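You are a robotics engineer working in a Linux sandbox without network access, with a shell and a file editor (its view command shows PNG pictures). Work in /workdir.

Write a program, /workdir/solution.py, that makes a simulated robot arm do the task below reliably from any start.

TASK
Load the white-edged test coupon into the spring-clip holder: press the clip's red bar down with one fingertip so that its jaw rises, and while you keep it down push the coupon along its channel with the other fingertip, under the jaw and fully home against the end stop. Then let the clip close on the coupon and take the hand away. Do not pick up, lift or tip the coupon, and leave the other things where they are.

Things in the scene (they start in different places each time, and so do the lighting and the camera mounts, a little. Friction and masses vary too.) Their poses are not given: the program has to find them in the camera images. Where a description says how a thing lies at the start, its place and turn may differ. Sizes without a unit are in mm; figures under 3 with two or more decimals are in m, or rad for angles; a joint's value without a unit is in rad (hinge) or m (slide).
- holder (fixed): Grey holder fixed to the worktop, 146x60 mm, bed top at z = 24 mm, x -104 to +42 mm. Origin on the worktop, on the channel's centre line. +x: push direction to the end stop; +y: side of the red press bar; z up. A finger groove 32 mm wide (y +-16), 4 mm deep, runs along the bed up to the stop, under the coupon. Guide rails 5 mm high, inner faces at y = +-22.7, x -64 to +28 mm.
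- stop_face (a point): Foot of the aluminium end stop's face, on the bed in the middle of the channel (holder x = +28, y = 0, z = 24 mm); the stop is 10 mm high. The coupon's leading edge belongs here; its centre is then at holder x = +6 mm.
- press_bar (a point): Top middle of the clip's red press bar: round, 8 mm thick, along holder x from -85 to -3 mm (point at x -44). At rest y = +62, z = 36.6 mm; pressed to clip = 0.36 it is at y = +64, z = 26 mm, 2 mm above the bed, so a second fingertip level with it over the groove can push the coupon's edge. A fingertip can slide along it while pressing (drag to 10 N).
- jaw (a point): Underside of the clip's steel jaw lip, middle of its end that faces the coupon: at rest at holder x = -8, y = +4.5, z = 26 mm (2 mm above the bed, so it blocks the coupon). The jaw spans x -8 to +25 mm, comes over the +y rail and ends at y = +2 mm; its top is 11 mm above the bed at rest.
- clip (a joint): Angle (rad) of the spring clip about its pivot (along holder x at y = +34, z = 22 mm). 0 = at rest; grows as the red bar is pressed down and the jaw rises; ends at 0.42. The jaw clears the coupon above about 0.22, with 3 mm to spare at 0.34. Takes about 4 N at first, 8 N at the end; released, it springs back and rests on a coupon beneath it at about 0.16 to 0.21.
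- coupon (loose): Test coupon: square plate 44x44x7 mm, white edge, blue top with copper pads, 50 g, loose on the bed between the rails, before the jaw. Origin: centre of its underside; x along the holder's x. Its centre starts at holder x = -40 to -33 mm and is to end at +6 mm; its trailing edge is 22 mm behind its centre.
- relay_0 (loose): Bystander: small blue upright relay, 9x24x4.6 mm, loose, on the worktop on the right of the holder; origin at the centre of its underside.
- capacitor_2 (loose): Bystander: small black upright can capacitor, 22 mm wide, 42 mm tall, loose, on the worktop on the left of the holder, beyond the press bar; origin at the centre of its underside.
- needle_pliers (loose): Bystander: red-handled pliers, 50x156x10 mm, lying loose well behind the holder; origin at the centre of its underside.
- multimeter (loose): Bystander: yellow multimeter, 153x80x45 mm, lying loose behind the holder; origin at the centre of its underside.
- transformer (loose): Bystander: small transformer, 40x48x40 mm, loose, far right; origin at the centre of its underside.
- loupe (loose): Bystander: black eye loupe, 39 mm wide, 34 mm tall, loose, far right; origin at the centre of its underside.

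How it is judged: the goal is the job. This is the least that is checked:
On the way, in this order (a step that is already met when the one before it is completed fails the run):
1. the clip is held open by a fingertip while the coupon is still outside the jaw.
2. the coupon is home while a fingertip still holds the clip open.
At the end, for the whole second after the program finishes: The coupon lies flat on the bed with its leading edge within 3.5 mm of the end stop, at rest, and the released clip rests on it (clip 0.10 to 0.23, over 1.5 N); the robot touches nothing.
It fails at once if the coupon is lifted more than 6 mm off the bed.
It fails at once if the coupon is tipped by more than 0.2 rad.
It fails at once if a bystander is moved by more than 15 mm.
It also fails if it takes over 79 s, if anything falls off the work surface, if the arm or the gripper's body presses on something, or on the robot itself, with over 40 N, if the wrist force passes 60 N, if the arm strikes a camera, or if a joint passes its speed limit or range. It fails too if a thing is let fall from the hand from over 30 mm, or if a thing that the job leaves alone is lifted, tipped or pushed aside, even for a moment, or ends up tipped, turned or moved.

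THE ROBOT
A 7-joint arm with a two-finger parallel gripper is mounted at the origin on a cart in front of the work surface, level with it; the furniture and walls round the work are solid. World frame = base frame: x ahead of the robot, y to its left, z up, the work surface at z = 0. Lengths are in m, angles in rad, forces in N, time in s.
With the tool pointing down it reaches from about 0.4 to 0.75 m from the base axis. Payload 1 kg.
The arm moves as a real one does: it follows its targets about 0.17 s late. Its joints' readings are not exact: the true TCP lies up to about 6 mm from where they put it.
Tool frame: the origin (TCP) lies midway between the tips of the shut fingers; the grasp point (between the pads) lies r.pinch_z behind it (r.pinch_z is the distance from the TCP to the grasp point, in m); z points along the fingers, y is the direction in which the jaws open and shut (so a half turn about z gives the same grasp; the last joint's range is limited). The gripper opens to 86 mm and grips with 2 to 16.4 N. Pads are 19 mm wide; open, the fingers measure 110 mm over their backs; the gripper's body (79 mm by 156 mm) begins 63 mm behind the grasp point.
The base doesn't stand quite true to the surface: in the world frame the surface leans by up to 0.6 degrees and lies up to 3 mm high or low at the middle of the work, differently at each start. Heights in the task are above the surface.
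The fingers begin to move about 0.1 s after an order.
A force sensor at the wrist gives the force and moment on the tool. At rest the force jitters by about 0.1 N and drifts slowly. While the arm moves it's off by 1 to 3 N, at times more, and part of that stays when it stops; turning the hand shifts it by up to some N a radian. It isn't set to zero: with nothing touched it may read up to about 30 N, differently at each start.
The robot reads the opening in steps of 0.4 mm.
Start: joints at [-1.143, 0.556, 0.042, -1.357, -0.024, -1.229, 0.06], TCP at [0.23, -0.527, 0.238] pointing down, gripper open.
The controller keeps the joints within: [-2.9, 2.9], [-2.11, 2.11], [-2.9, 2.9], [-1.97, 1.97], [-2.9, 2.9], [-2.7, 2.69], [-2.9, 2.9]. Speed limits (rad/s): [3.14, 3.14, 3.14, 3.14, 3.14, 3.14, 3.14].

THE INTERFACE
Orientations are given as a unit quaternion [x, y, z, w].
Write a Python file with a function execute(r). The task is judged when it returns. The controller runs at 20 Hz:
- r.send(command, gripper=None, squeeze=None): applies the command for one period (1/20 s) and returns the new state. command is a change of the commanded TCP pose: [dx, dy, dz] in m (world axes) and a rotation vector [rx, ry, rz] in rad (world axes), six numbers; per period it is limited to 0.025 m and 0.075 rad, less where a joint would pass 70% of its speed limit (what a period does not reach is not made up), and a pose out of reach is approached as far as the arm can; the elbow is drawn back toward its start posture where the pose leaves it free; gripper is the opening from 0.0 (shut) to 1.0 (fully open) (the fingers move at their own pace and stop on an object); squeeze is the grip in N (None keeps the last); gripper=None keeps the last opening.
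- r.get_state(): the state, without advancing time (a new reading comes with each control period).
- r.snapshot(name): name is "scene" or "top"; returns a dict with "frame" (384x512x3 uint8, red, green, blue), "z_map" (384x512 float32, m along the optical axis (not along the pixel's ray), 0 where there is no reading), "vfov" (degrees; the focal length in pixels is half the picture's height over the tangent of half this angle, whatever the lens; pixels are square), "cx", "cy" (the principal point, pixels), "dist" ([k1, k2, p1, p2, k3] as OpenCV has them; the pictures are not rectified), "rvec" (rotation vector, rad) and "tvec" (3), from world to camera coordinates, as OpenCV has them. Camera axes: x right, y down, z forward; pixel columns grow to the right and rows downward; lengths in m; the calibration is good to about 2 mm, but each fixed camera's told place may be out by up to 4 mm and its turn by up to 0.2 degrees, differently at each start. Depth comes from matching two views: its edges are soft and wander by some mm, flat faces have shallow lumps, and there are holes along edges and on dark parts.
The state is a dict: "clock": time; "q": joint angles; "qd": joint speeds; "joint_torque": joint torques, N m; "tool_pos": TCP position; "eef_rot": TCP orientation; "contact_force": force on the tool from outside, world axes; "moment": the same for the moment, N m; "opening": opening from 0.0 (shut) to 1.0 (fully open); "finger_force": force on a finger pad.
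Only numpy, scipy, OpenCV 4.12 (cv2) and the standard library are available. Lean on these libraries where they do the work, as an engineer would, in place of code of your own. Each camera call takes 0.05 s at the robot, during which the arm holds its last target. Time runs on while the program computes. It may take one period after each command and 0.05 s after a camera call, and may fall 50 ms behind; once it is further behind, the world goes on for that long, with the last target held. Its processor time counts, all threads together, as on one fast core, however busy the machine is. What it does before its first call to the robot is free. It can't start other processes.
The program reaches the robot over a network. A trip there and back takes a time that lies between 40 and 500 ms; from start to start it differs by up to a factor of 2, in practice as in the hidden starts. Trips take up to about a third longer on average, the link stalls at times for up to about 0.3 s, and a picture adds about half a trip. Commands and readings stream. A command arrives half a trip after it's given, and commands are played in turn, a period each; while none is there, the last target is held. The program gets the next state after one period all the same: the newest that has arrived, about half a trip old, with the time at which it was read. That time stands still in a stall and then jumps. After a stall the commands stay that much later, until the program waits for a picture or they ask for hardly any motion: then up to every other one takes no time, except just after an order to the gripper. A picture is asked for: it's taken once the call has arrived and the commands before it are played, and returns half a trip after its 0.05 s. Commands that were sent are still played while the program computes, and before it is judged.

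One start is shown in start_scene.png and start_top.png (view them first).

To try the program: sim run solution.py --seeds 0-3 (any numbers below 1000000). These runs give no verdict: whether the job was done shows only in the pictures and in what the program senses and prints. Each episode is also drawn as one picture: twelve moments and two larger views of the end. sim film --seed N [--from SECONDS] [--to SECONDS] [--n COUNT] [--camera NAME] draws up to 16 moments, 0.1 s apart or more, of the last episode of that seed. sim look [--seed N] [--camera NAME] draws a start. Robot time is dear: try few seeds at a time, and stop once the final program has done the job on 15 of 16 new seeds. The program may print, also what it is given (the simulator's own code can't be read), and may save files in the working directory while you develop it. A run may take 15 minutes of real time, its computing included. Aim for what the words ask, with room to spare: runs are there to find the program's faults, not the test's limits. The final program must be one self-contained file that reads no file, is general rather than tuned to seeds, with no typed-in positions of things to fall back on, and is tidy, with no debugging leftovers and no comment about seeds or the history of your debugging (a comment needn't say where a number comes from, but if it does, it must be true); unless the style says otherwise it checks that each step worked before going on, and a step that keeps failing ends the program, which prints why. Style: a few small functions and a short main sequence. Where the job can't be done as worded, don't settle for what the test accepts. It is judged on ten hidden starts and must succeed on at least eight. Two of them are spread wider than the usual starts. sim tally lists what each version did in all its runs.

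View /workdir/start_scene.png

View /workdir/start_top.png

```bash
cd /workdir; ls -la; sim --help; sim run --help; sim look --help; sim film --help; nproc
```

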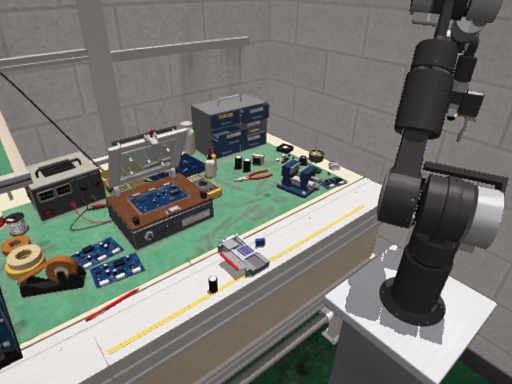

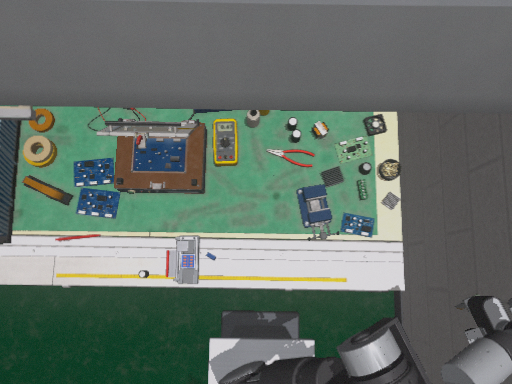

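```text
total 576
drwxr-xr-x  3 agent agent   4096 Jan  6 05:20 .
drwxr-xr-x 23 root  root    4096 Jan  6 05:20 ..
drwxr-xr-x  2 agent agent   4096 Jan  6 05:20 pics
-rw-r--r--  1 agent agent 276973 Jan  1  1970 start_scene.png
-rw-r--r--  1 agent agent 298877 Jan  1  1970 start_top.png
usage: sim [-h] {run,look,film,tally} ...

positional arguments:
  {run,look,film,tally}

options:
  -h, --help            show this help message and exit
usage: sim run [-h] [--seeds SEEDS] [--film] program

positional arguments:
  program

options:
  -h, --help     show this help message and exit
  --seeds SEEDS
  --film
usage: sim look [-h] [--seed SEED] [--camera CAMERA]

options:
  -h, --help       show this help message and exit
  --seed SEED
  --camera CAMERA
usage: sim film [-h] [--seed SEED] [--from START] [--to STOP] [--n N]
                [--camera CAMERA]

options:
  -h, --help       show this help message and exit
  --seed SEED
  --from START
  --to STOP
  --n N
  --camera CAMERA
4
```

```bash
cd /workdir; mkdir -p data; cat > grab.py <<'E'
import numpy as np, pickle, time, os
def execute(r):
    s=r.get_state(); print(s, r.pinch_z, [a for a in dir(r) if not a.startswith('_')])
    d={}
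    for n in ('top','scene'):
        d[n]=[r.snapshot(n) for i in range(3)]
        print(r.get_state()['clock'])
    print({k:v for k,v in d['top'][0].items() if k not in('frame','z_map')})
    print({k:v for k,v in d['scene'][0].items() if k not in('frame','z_map')})
    i=0
    while os.path.exists(f'data/g{i}.pkl'): i+=1
    pickle.dump(d,open(f'data/g{i}.pkl','wb'))
E
sim run grab.py --seeds 0-3; ls data pics; python3 -c "import matplotlib; print(1)"
```

```text
seed 0: ran (3.96 s)
  peaks (forces smoothed over 0.04 s; joint_speed as a share of its limit): {'wrist_N': 1.55, 'joint_speed': 0.01}
  printed:
    {'clock': 0.0, 'q': array([-1.14335788,  0.5669134 ,  0.04390392, -1.36633673, -0.02123436,
           -1.2293758 ,  0.06033039]), 'qd': array([-4.51660673e-03,  8.88629695e-03, -9.63009298e-05, -6.89611013e-03,
            2.36497635e-03,  3.54719876e-03,  3.43103067e-04]), 'joint_torque': array([ -0.24362762, -29.72678658,  -1.70358271,   8.9354018 ,
            -0.63541257,  -0.11240793,   0.06308385]), 'tool_pos': array([ 0.22914444, -0.52242484,  0.22884021]), 'eef_rot': array([ 0.83666717, -0.54761263, -0.0079749 , -0.00669671]), 'contact_force': array([  6.24950497,  12.06010296, -20.20376912]), 'moment': array([ 0.3647162 , -0.02717313,  0.09515235]), 'finger_force': 0.0, 'opening': 0.9988543371522095} 0.0115 ['Unreachable', 'get_state', 'pinch_z', 'send', 'snapshot']
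    1.1583
    2.5417
    {'vfov': 47.73314878817843, 'cx': 257.815522097641, 'cy': 193.58093760587715, 'dist': array([0.02307306, 0.        , 0.        , 0.        , 0.        ]), 'rvec': array([ 2.13038328, -2.12242888,  0.18671018]), 'tvec': array([0.0507241 , 0.61027417, 1.26192289])}
    {'vfov': 57.808686076075396, 'cx': 251.28959512469436, 'cy': 189.41429734839338, 'dist': array([-0.05354705,  0.        ,  0.        ,  0.        ,  0.        ]), 'rvec': array([ 0.97493648, -2.2028844 ,  1.23766819]), 'tvec': array([0.39974789, 0.24940196, 0.83603587])}
seed 1: ran (4.01 s)
  peaks (forces smoothed over 0.04 s; joint_speed as a share of its limit): {'wrist_N': 0.16, 'joint_speed': 0.0}
  printed:
    {'clock': 0.0, 'q': array([-1.14366246,  0.55588572,  0.04343397, -1.35715613, -0.02167521,
           -1.22932532,  0.06029158]), 'qd': array([-0.00594602, -0.00029368, -0.00071918,  0.00261913, -0.00122895,
            0.00181384,  0.00079102]), 'joint_torque': array([  0.09086952, -39.94339207,  -1.54217792,  12.65656909,
            -0.56113007,  -0.05185846,   0.06210059]), 'tool_pos': array([ 0.23057075, -0.52668141,  0.23820443]), 'eef_rot': array([ 8.36520121e-01, -5.47934774e-01,  5.06385670e-04, -1.14642114e-03]), 'contact_force': array([  1.8093634 , -11.46262945,  -5.20888105]), 'moment': array([ 0.02844003, -0.00441932,  0.00714449]), 'finger_force': 0.0, 'opening': 0.9988543371522095} 0.0115 ['Unreachable', 'get_state', 'pinch_z', 'send', 'snapshot']
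    1.1583
    2.5333
    {'vfov': 47.73314878817843, 'cx': 257.815522097641, 'cy': 193.58093760587715, 'dist': array([0.02307306, 0.        , 0.        , 0.        , 0.        ]), 'rvec': array([ 2.12883066, -2.16901976,  0.16467004]), 'tvec': array([0.04451974, 0.58005379, 1.27589709])}
    {'vfov': 57.808686076075396, 'cx': 251.28959512469436, 'cy': 189.41429734839338, 'dist': array([-0.05354705,  0.        ,  0.        ,  0.        ,  0.        ]), 'rvec': array([ 1.0376238 , -2.18154343,  1.24036612]), 'tvec': array([0.43302027, 0.26904269, 0.83002384])}
seed 2: ran (3.8 s)
  peaks (forces smoothed over 0.04 s; joint_speed as a share of its limit): {'wrist_N': 0.14, 'joint_speed': 0.0}
  printed:
    {'clock': 0.0, 'q': array([-1.14332263,  0.55588091,  0.04357847, -1.36547581, -0.02161133,
           -1.22923526,  0.06030597]), 'qd': array([-4.09456164e-03, -1.43695710e-05, -2.05440491e-03, -1.02228753e-03,
           -2.09665075e-03, -4.14238269e-04,  5.71433887e-04]), 'joint_torque': array([-2.38361829e-01, -3.99019156e+01, -1.76824245e+00,  9.02784337e+00,
           -6.25525320e-01, -8.42329142e-02, -1.07203254e-02]), 'tool_pos': array([ 0.22931408, -0.52339111,  0.23545185]), 'eef_rot': array([ 0.83667877, -0.54767587, -0.00301285, -0.00327154]), 'contact_force': array([ -0.46682524,  -4.39643792, -17.32911564]), 'moment': array([ 0.12184918, -0.25176437,  0.0595965 ]), 'finger_force': 0.0, 'opening': 0.9988543371522095} 0.0115 ['Unreachable', 'get_state', 'pinch_z', 'send', 'snapshot']
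    1.1
    2.3833
    {'vfov': 47.73314878817843, 'cx': 257.815522097641, 'cy': 193.58093760587715, 'dist': array([0.02307306, 0.        , 0.        , 0.        , 0.        ]), 'rvec': array([ 2.09261461, -2.15629174,  0.17361492]), 'tvec': array([0.05800172, 0.59182545, 1.2863712 ])}
    {'vfov': 57.808686076075396, 'cx': 251.28959512469436, 'cy': 189.41429734839338, 'dist': array([-0.05354705,  0.        ,  0.        ,  0.        ,  0.        ]), 'rvec': array([ 1.02432246, -2.18898712,  1.23874584]), 'tvec': array([0.39588177, 0.26387159, 0.83754754])}
seed 3: ran (4.27 s)
  peaks (forces smoothed over 0.04 s; joint_speed as a share of its limit): {'wrist_N': 0.13, 'joint_speed': 0.0}
  printed:
    {'clock': 0.0, 'q': array([-1.14323858,  0.55587614,  0.04363826, -1.36543143, -0.02152762,
           -1.22920253,  0.06031274]), 'qd': array([-0.00571031,  0.00032852, -0.00364388, -0.00081904, -0.00264522,
           -0.00199746,  0.0001002 ]), 'joint_torque': array([ -0.36760901, -40.06688181,  -1.81510712,   8.91992315,
            -0.63363496,  -0.06052152,   0.0764473 ]), 'tool_pos': array([ 0.22942203, -0.52337804,  0.23546228]), 'eef_rot': array([ 0.83670592, -0.54763458, -0.00294973, -0.00329832]), 'contact_force': array([ 5.6819105 , -0.03446319,  0.50792849]), 'moment': array([-0.00621357, -0.07663721,  0.04101315]), 'finger_force': 0.0, 'opening': 0.9988543371522095} 0.0115 ['Unreachable', 'get_state', 'pinch_z', 'send', 'snapshot']
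    1.2417
    2.8167
    {'vfov': 47.73314878817843, 'cx': 257.815522097641, 'cy': 193.58093760587715, 'dist': array([0.02307306, 0.        , 0.        , 0.        , 0.        ]), 'rvec': array([ 2.11446782, -2.14238862,  0.17426866]), 'tvec': array([0.04967656, 0.59076392, 1.27977462])}
    {'vfov': 57.808686076075396, 'cx': 251.28959512469436, 'cy': 189.41429734839338, 'dist': array([-0.05354705,  0.        ,  0.        ,  0.        ,  0.        ]), 'rvec': array([ 1.0511943 , -2.16566094,  1.25603177]), 'tvec': array([0.40910282, 0.27589179, 0.83258531])}
4 run
data:
g0.pkl
g1.pkl
g2.pkl
g3.pkl

pics:
Traceback (most recent call last):
  File "<string>", line 1, in <module>
    import matplotlib; print(1)
    ^^^^^^^^^^^^^^^^^
ModuleNotFoundError: No module named 'matplotlib'
```

```bash
cd /workdir; cat > viz.py <<'E'
import numpy as np,cv2,pickle,sys
from scipy.spatial.transform import Rotation as R
def K(s):
    f=192/np.tan(np.radians(s['vfov'])/2); return np.array([[f,0,s['cx']],[0,f,s['cy']],[0,0,1]])
def cloud(s):
    v,u=np.mgrid[:384,:512]; n=cv2.undistortPoints(np.stack([u,v],-1).reshape(-1,1,2).astype(float),K(s),s['dist']).reshape(384,512,2)
    p=np.dstack([n,np.ones((384,512))])*s['z_map'][...,None]
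    return (p-s['tvec'])@R.from_rotvec(s['rvec']).as_matrix()
def proj(s,P): return cv2.projectPoints(np.array(P,float).reshape(-1,3),s['rvec'],s['tvec'],K(s),s['dist'])[0][:,0]
if __name__=='__main__':
  rows=[]
  for i in range(4):
    d=pickle.load(open(f'data/g{i}.pkl','rb')); row=[]
    for n in('top','scene'):
        s=d[n][0]; P=cloud(s)
        print(-R.from_rotvec(s['rvec']).as_matrix().T@s['tvec'])
        u,v=proj(s,[.42,.16,.02])[0].astype(int)
        c=s['frame'][v-45:v+45,u-60:u+60,::-1]
        row.append(cv2.resize(c,None,fx=4,fy=4,interpolation=cv2.INTER_CUBIC))
        z=P[v-45:v+45,u-60:u+60,2]
        row.append(cv2.resize(cv2.applyColorMap(np.clip((z+.01)/.06*255,0,255).astype('u1'),cv2.COLORMAP_JET),None,fx=4,fy=4,interpolation=cv2.INTER_NEAREST))
    rows.append(np.hstack(row))
  cv2.imwrite('v.png',np.vstack(rows))
E
python3 viz.py
```

View /workdir/v.png

```text
[0.36470255 0.03310938 1.36205311]
[-0.19414002  0.68906302  0.65129218]
[0.38938638 0.04489302 1.34637315]
[-0.17180896  0.69979326  0.65543969]
[0.36035152 0.02807696 1.37030321]
[-0.19769764  0.67516864  0.65795093]
[0.37622892 0.04808569 1.35040603]
[-0.19240542  0.67802059  0.65132475]
```

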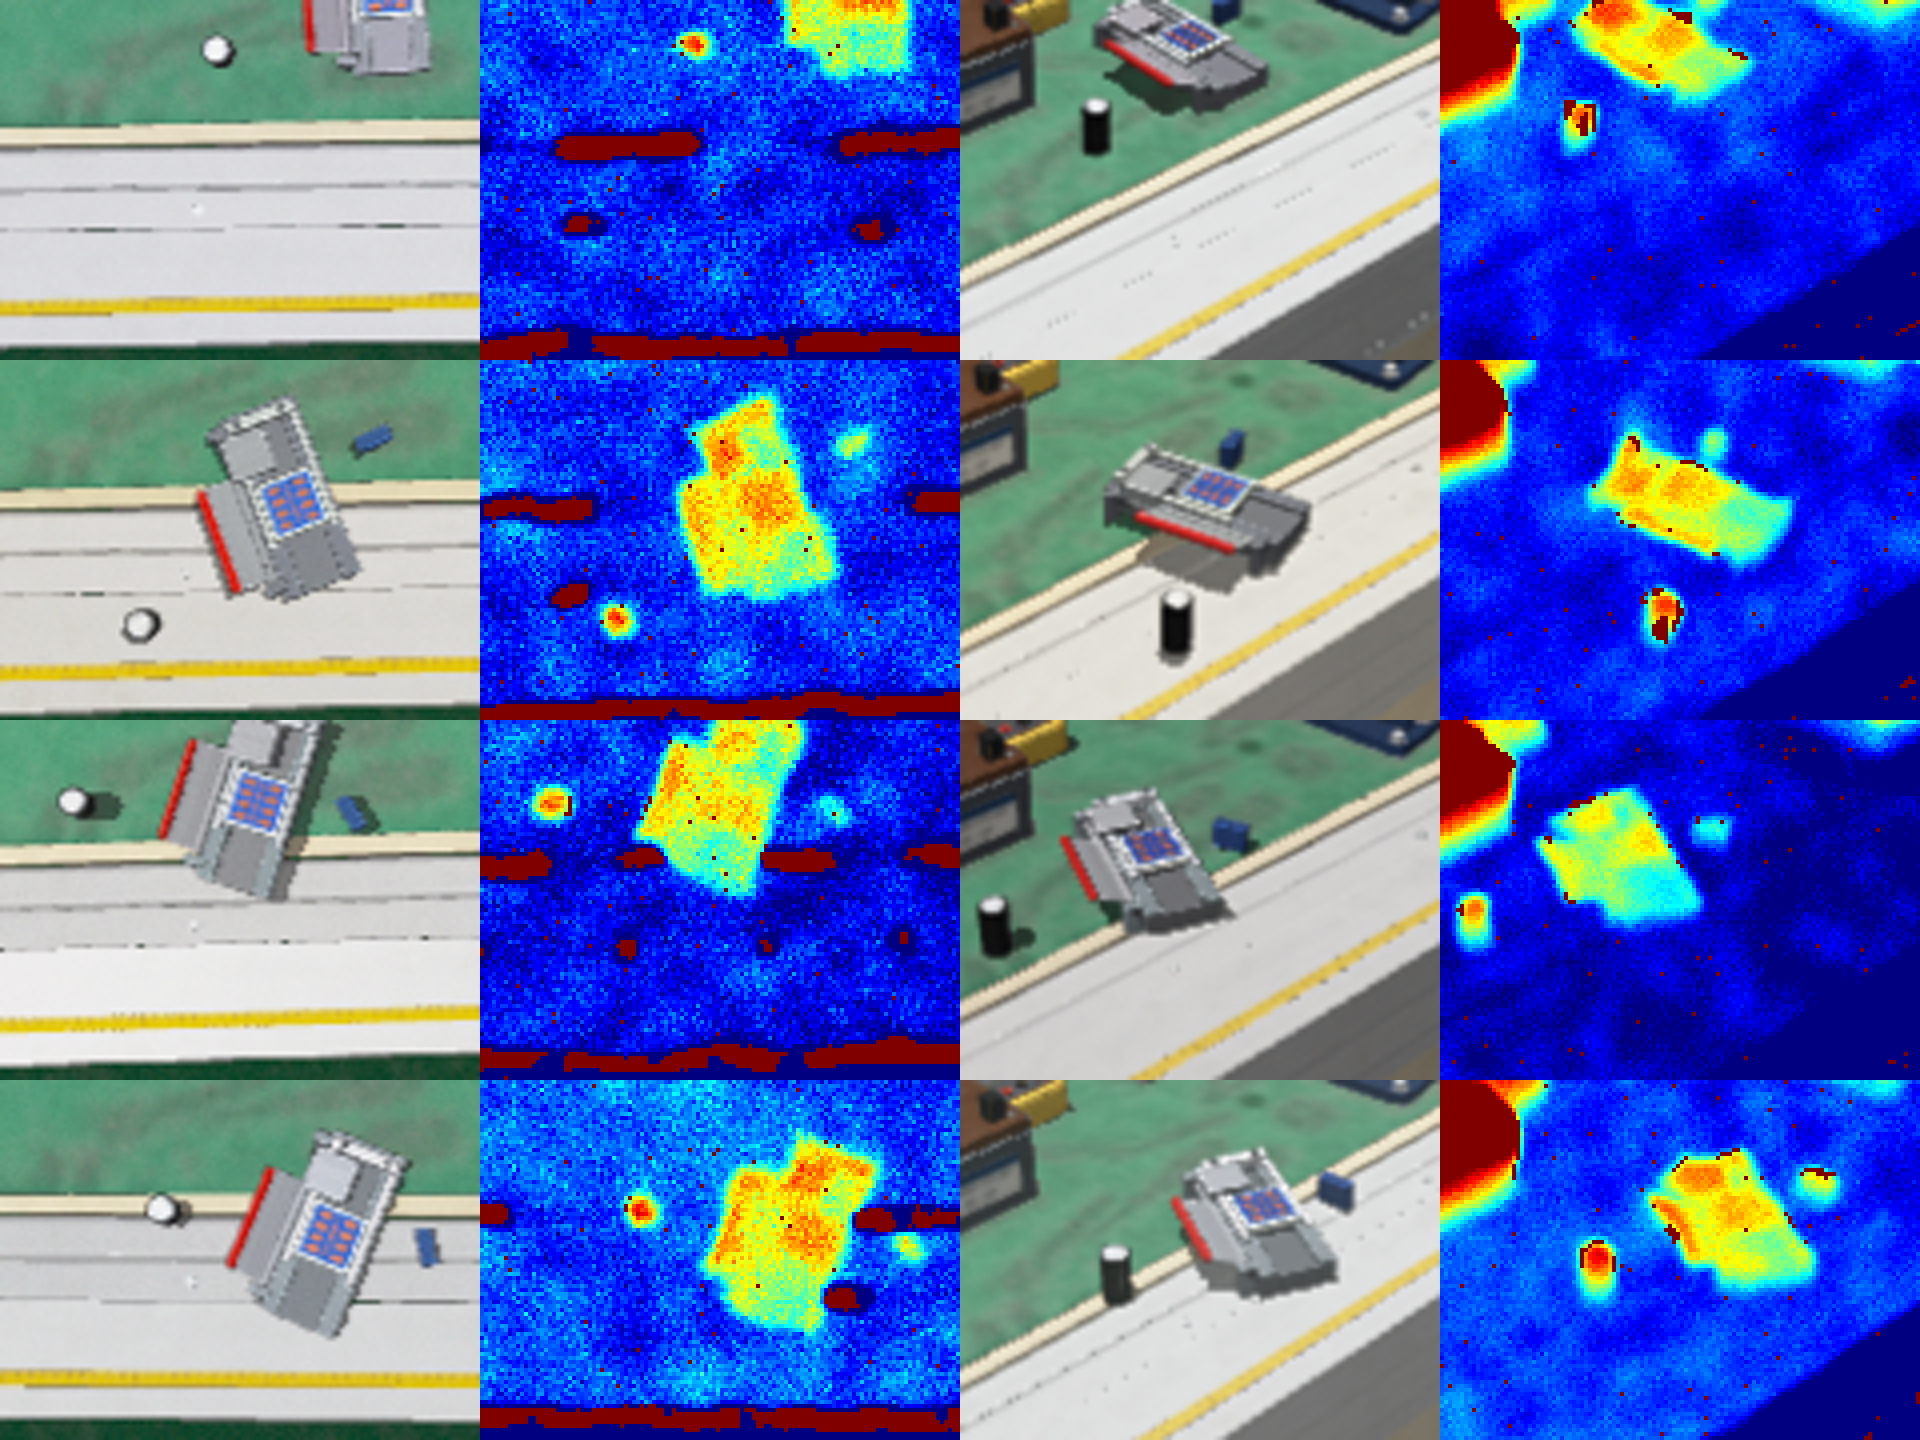

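```bash
cd /workdir; sim look --seed 1 --camera xx; sim look --seed 1; ls -R pics; cat > v2.py <<'E'
from viz import *
d=pickle.load(open('data/g1.pkl','rb'))
out=[]
for n in ('top','scene'):
    s=d[n][0]; u,v=proj(s,[.44,.11,.02])[0].astype(int)
    print([np.abs(d[n][0]['frame'].astype(int)-d[n][k]['frame']).mean() for k in (1,2)], np.median(np.abs(d[n][0]['z_map']-d[n][1]['z_map'])))
    out.append(cv2.resize(s['frame'][v-35:v+35,u-35:u+35,::-1],None,fx=12,fy=12,interpolation=cv2.INTER_NEAREST))
cv2.imwrite('v.png',np.hstack(out))
E
python3 v2.py
```

View /workdir/v.png

```text
picture: /workdir/pics/look_2.png
pics:
look_2.png
[np.float64(2.013149685329861), np.float64(2.020509507921007)] 0.0019515306
[np.float64(0.4529791937934028), np.float64(0.4521314832899306)] 0.0026539564
refused: cameras: scene, top
```

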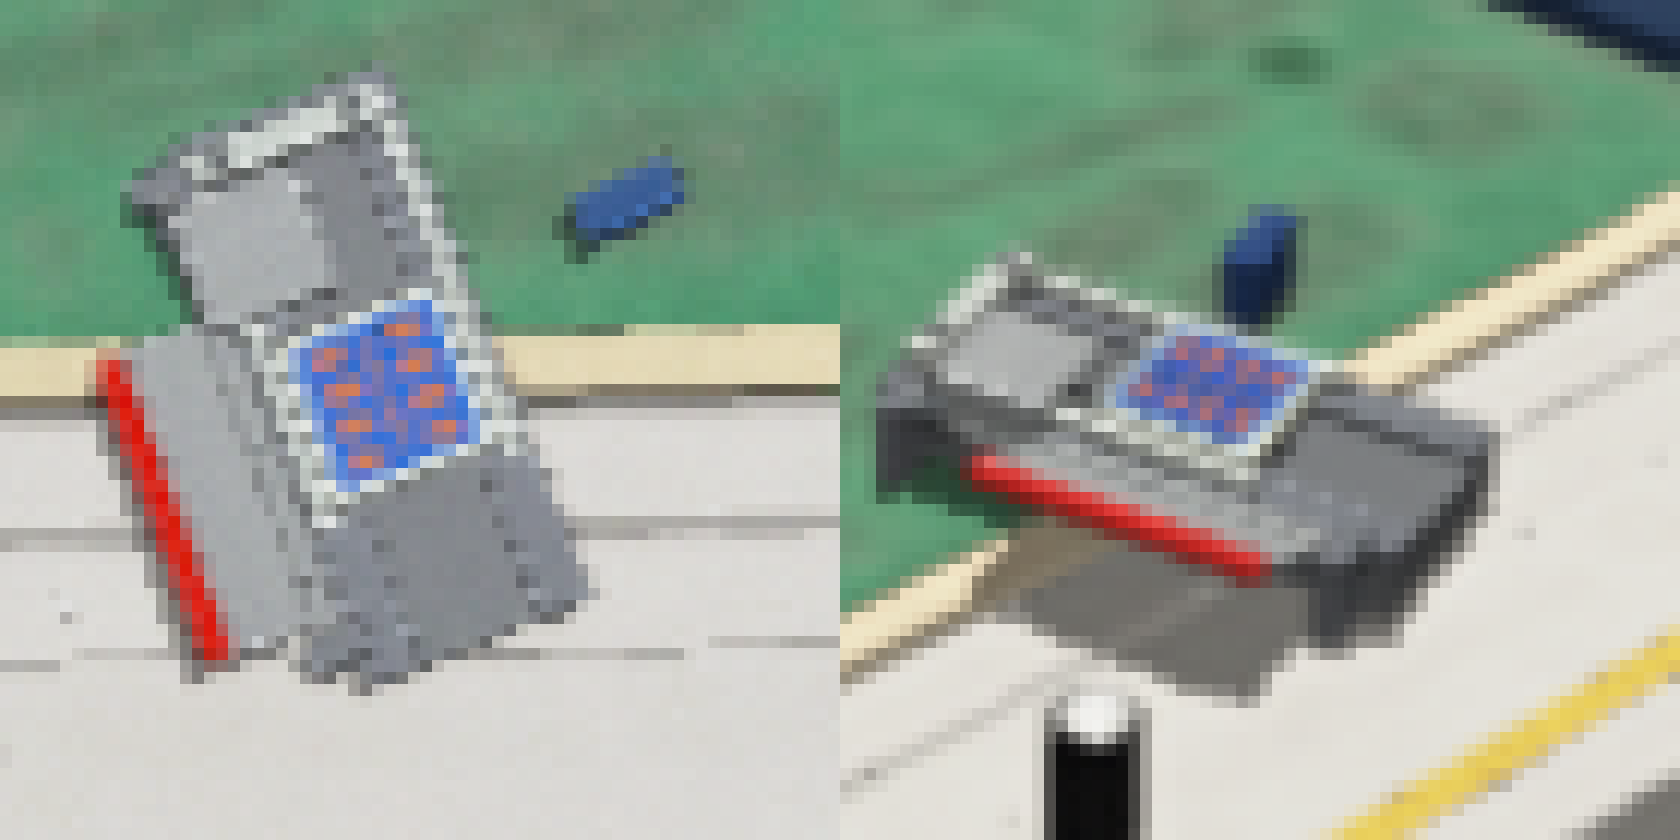

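```bash
cd /workdir; cat > t1.py <<'E'
import numpy as np, pickle
from scipy.spatial.transform import Rotation as R
def execute(r):
    log=[]; pics=[]
    s=r.get_state()
    P=np.array([0.2306,-0.5267,0.2382]); Q=R.from_quat([.83652,-.54793,0,0])
    def step(d,w=np.zeros(3),g=None):
        nonlocal P,Q
        s=r.send(np.r_[d,w],gripper=g); P=P+d; Q=R.from_rotvec(w)*Q
        log.append((P.copy(),Q.as_quat(),s))
    def go(p,yaw,T,g=None):
        q=R.from_euler('z',yaw)*R.from_quat([1,0,0,0])
        d=np.array(p)-P; w=(q*Q.inv()).as_rotvec(); n=int(T*20)
        u=np.linspace(0,1,n+1); u=np.diff(u*u*(3-2*u))
        for k in u: step(d*k,w*k,g)
    def wait(T):
        for i in range(int(T*20)): step(np.zeros(3))
        s=log[-1][2]; print(round(s['clock'],2),np.round((s['tool_pos']-P)*1e3,1),np.round((R.from_quat(s['eef_rot'])*Q.inv()).as_rotvec(),4),np.round(s['contact_force'],1),np.round(s['q'],2),s['opening'])
    def pic(): pics.append((r.snapshot('scene'),r.snapshot('top'),r.get_state()))
    wait(1)
    go([.45,-.1,.3],-.2,2.5); wait(1.5)
    go([.35,.3,.35],.6,2.5); wait(1.5)
    go([.12,.42,.42],0.85+1.57-1.57,2.5); wait(1.5); pic()
    go([.12,.42,.42],0.85+1.57,2.5); wait(1); pic()
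    go([.12,.42,.42],0.85-1.57,4,0.6); wait(1); pic()
    go([.12,.42,.42],0.85,2,0.0); wait(1); pic()
    go([.35,.3,.35],.6,2.5,.65)
    go([.45,.1,.12],0,2.5); wait(1.5); pic()
    for d in ([.005,0,0],[-.005,0,0],[0,.005,0],[0,-.005,0],[0,0,-.005],[0,0,.005],[0,0,.002],[0,0,-.002]):
        go(P+d,0,.5); wait(1.5)
    pickle.dump((log,pics),open('data/t1.pkl','wb'))
E
sim run t1.py --seeds 1; cat > v3.py <<'E'
from viz import *
log,pics=pickle.load(open('data/t1.pkl','rb'))
o=[]
for sc,tp,s in pics:
  for c in ([sc] if len(o)<4 else [sc,tp]):
    u,v=proj(c,s['tool_pos'])[0]; im=cv2.copyMakeBorder(c['frame'][...,::-1],200,200,200,200,0)
    a,b=int(u)+200,int(v)+200
    im=cv2.resize(im[b-95:b+25,a-60:a+60],None,fx=5,fy=5,interpolation=cv2.INTER_CUBIC)
    cv2.circle(im,(int((60+u%1+.5)*5),int((95+v%1+.5)*5)),3,(0,0,255),-1); o.append(im)
cv2.imwrite('v.png',np.vstack([np.hstack(o[:3]),np.hstack(o[3:])]))
E
python3 v3.py
```

View /workdir/v.png

```text
seed 1: ran (53.44 s)
  peaks (forces smoothed over 0.04 s; joint_speed as a share of its limit): {'wrist_N': 0.75, 'joint_speed': 0.37}
  printed:
    0.82 [ 0.2 -0.   0.1] [ 0.0011 -0.0024  0.0002] [  1.8 -11.1  -5.3] [-1.14  0.56  0.04 -1.36 -0.02 -1.23  0.06] 0.9988543371522095
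    4.87 [-0.9 -0.4  0.3] [ 0.      0.     -0.0001] [  2.2 -10.5  -5.4] [-0.27  0.25  0.13 -1.64 -0.03 -1.26  0.07] 0.9988543371522095
    8.88 [-1.  -0.5  0.3] [-0.0001 -0.     -0.0001] [  1.9 -10.1  -5. ] [ 0.62  0.21  0.18 -1.54 -0.04 -1.39  0.2 ] 0.9988543371522095
    12.88 [-0.9 -0.4  0.3] [-0.     -0.0001 -0.0002] [ 1.9 -9.9 -5. ] [ 1.25  0.16  0.13 -1.41 -0.02 -1.57  0.52] 0.9988543371522095
    17.38 [-0.7 -1.  -0.3] [-0.0019 -0.0007 -0.0002] [  0.7 -10.1  -5.6] [ 1.27  0.17  0.09 -1.4  -0.02 -1.57 -1.05] 0.9988543371522095
    23.37 [-0.9 -0.5  0.3] [-0.0005  0.0004 -0.0005] [  2.2 -11.1  -5.1] [ 1.49  0.23 -0.18 -1.34  0.04 -1.58  2.03] 0.6001519756838906
    27.38 [-0.6 -1.3  0.6] [ 0.0001 -0.0014 -0.0002] [ 1.8 -9.9 -5.4] [ 1.33  0.18  0.02 -1.39 -0.01 -1.58  0.5 ] 0.004196866962824409
    34.9 [-1.1 -0.5 -0.2] [-0.0002  0.0011 -0.0005] [  2.4 -10.7  -5. ] [ 0.45  0.56 -0.26 -1.8   0.19 -0.8   0.1 ] 0.6505143792377834
    37.83 [-0.6 -0.3  0. ] [-0.0003  0.0006  0.    ] [  2.2 -10.7  -4.9] [ 0.43  0.57 -0.24 -1.79  0.18 -0.8   0.11] 0.6505143792377834
    39.83 [-1.1 -0.   0.3] [-0.      0.0002  0.0009] [  2.2 -10.5  -4.9] [ 0.43  0.56 -0.23 -1.81  0.17 -0.8   0.12] 0.6505143792377834
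    41.84 [-1.   0.1  0.3] [ 0.0001 -0.0002  0.0011] [  2.2 -10.5  -5. ] [ 0.44  0.56 -0.22 -1.81  0.16 -0.8   0.13] 0.6505143792377834
    43.86 [-1.  -0.5  0.3] [0.     0.     0.0004] [  2.2 -10.5  -5.2] [ 0.43  0.55 -0.22 -1.81  0.16 -0.79  0.12] 0.6505143792377834
    45.84 [-0.9 -0.4  0.3] [ 0.     -0.0001 -0.0003] [  2.2 -10.8  -5. ] [ 0.42  0.56 -0.22 -1.82  0.16 -0.78  0.12] 0.6505143792377834
    47.83 [-0.9 -0.5  0.3] [ 0.0002  0.0001 -0.0004] [  2.1 -10.5  -5. ] [ 0.42  0.55 -0.22 -1.81  0.16 -0.79  0.13] 0.6505143792377834
    49.86 [-0.9 -0.6  0.6] [-0.0007 -0.0006 -0.0002] [  2.4 -10.8  -4.8] [ 0.42  0.55 -0.22 -1.81  0.16 -0.8   0.13] 0.6505143792377834
    51.85 [-0.8 -0.2  0.3] [ 0.0002 -0.0002  0.0004] [  2.4 -10.6  -4.7] [ 0.42  0.55 -0.21 -1.82  0.16 -0.79  0.13] 0.6505143792377834
seed 1 drawn, picture: /workdir/pics/film_5_1.png
1 run
```

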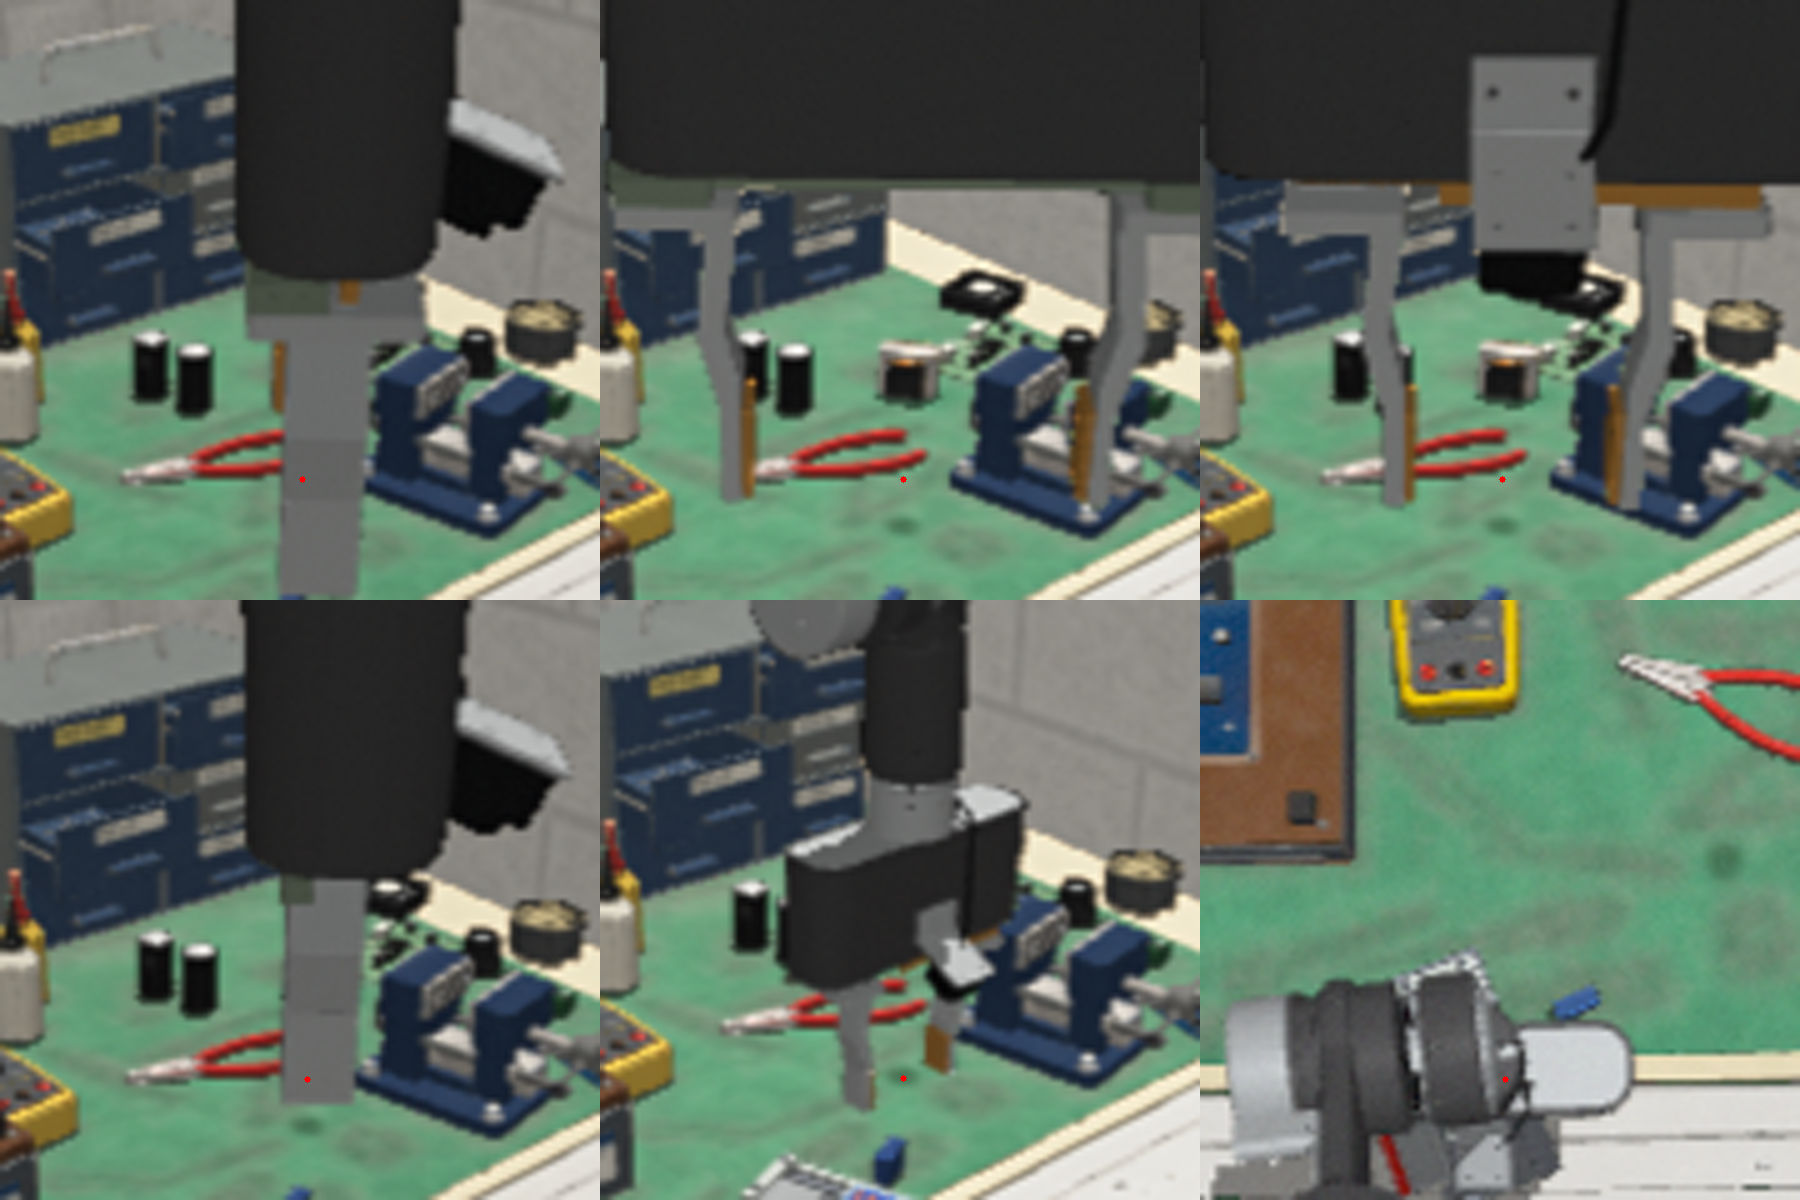

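```bash
cd /workdir; cat > grab.py <<'E'
import pickle, os
def execute(r):
    d={n:[r.snapshot(n)] for n in ('top','scene')}
    i=0
    while os.path.exists(f'data/g{i}.pkl'): i+=1
    pickle.dump(d,open(f'data/g{i}.pkl','wb'))
E
sim run grab.py --seeds 4-19 | grep ran; cat > kin.py <<'E'
import numpy as np,pickle
from scipy.spatial.transform import Rotation as R
from scipy.optimize import least_squares
log,_=pickle.load(open('data/t1.pkl','rb'))
q=np.array([l[2]['q'] for l in log])[::5]; p=np.array([l[2]['tool_pos'] for l in log])[::5]; Q=R.from_quat([l[2]['eef_rot'] for l in log][::5])
def fk(q,a):
    M=R.identity(len(q)); P=np.zeros((len(q),3))
    offs=[[0,0,0],[0,0,a[0]],[0,0,0],[a[4],0,a[1]],[0,0,0],[a[5],0,a[2]],[0,0,0]]
    for i,(ax,sg) in enumerate(zip('zyzyzyz',[1,1,1,-1,1,-1,1])):
        P=P+M.apply(offs[i]); M=M*R.from_euler(ax,sg*q[:,i])
    return P+M.apply([0,0,a[3]]),M
f=least_squares(lambda a:(fk(q,a)[0]-p).ravel(),[.3,.4,.38,.3,0,0]); print(f.x,np.abs(f.fun).max())
print((fk(q,f.x)[1].inv()*Q).as_rotvec()[::40])
E
python3 kin.py
```

```text
seed 4: ran (2.22 s)
seed 5: ran (2.39 s)
seed 6: ran (2.13 s)
seed 7: ran (2.2 s)
seed 8: ran (2.36 s)
seed 9: ran (2.26 s)
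seed 10: ran (1.92 s)
seed 11: ran (2.15 s)
seed 12: ran (2.06 s)
seed 13: ran (1.92 s)
seed 14: ran (2.33 s)
seed 15: ran (2.31 s)
seed 16: ran (2.01 s)
seed 17: ran (2.13 s)
seed 18: ran (2.13 s)
seed 19: ran (2.19 s)
[-0.29428964  0.3215798   0.33983049 -0.37544106  0.04087766 -0.02940995] 0.04991484227286758
[[ 1.97555052e-16 -2.07773416e-17 -3.14159265e+00]
 [-9.67338529e-17  1.02183647e-17  3.14159265e+00]
 [ 2.21312750e-16 -5.31354966e-17  3.14159265e+00]
 [-1.87847605e-16 -9.02622219e-18  3.14159265e+00]
 [ 4.76857021e-16 -9.77556893e-17  3.14159265e+00]]
```

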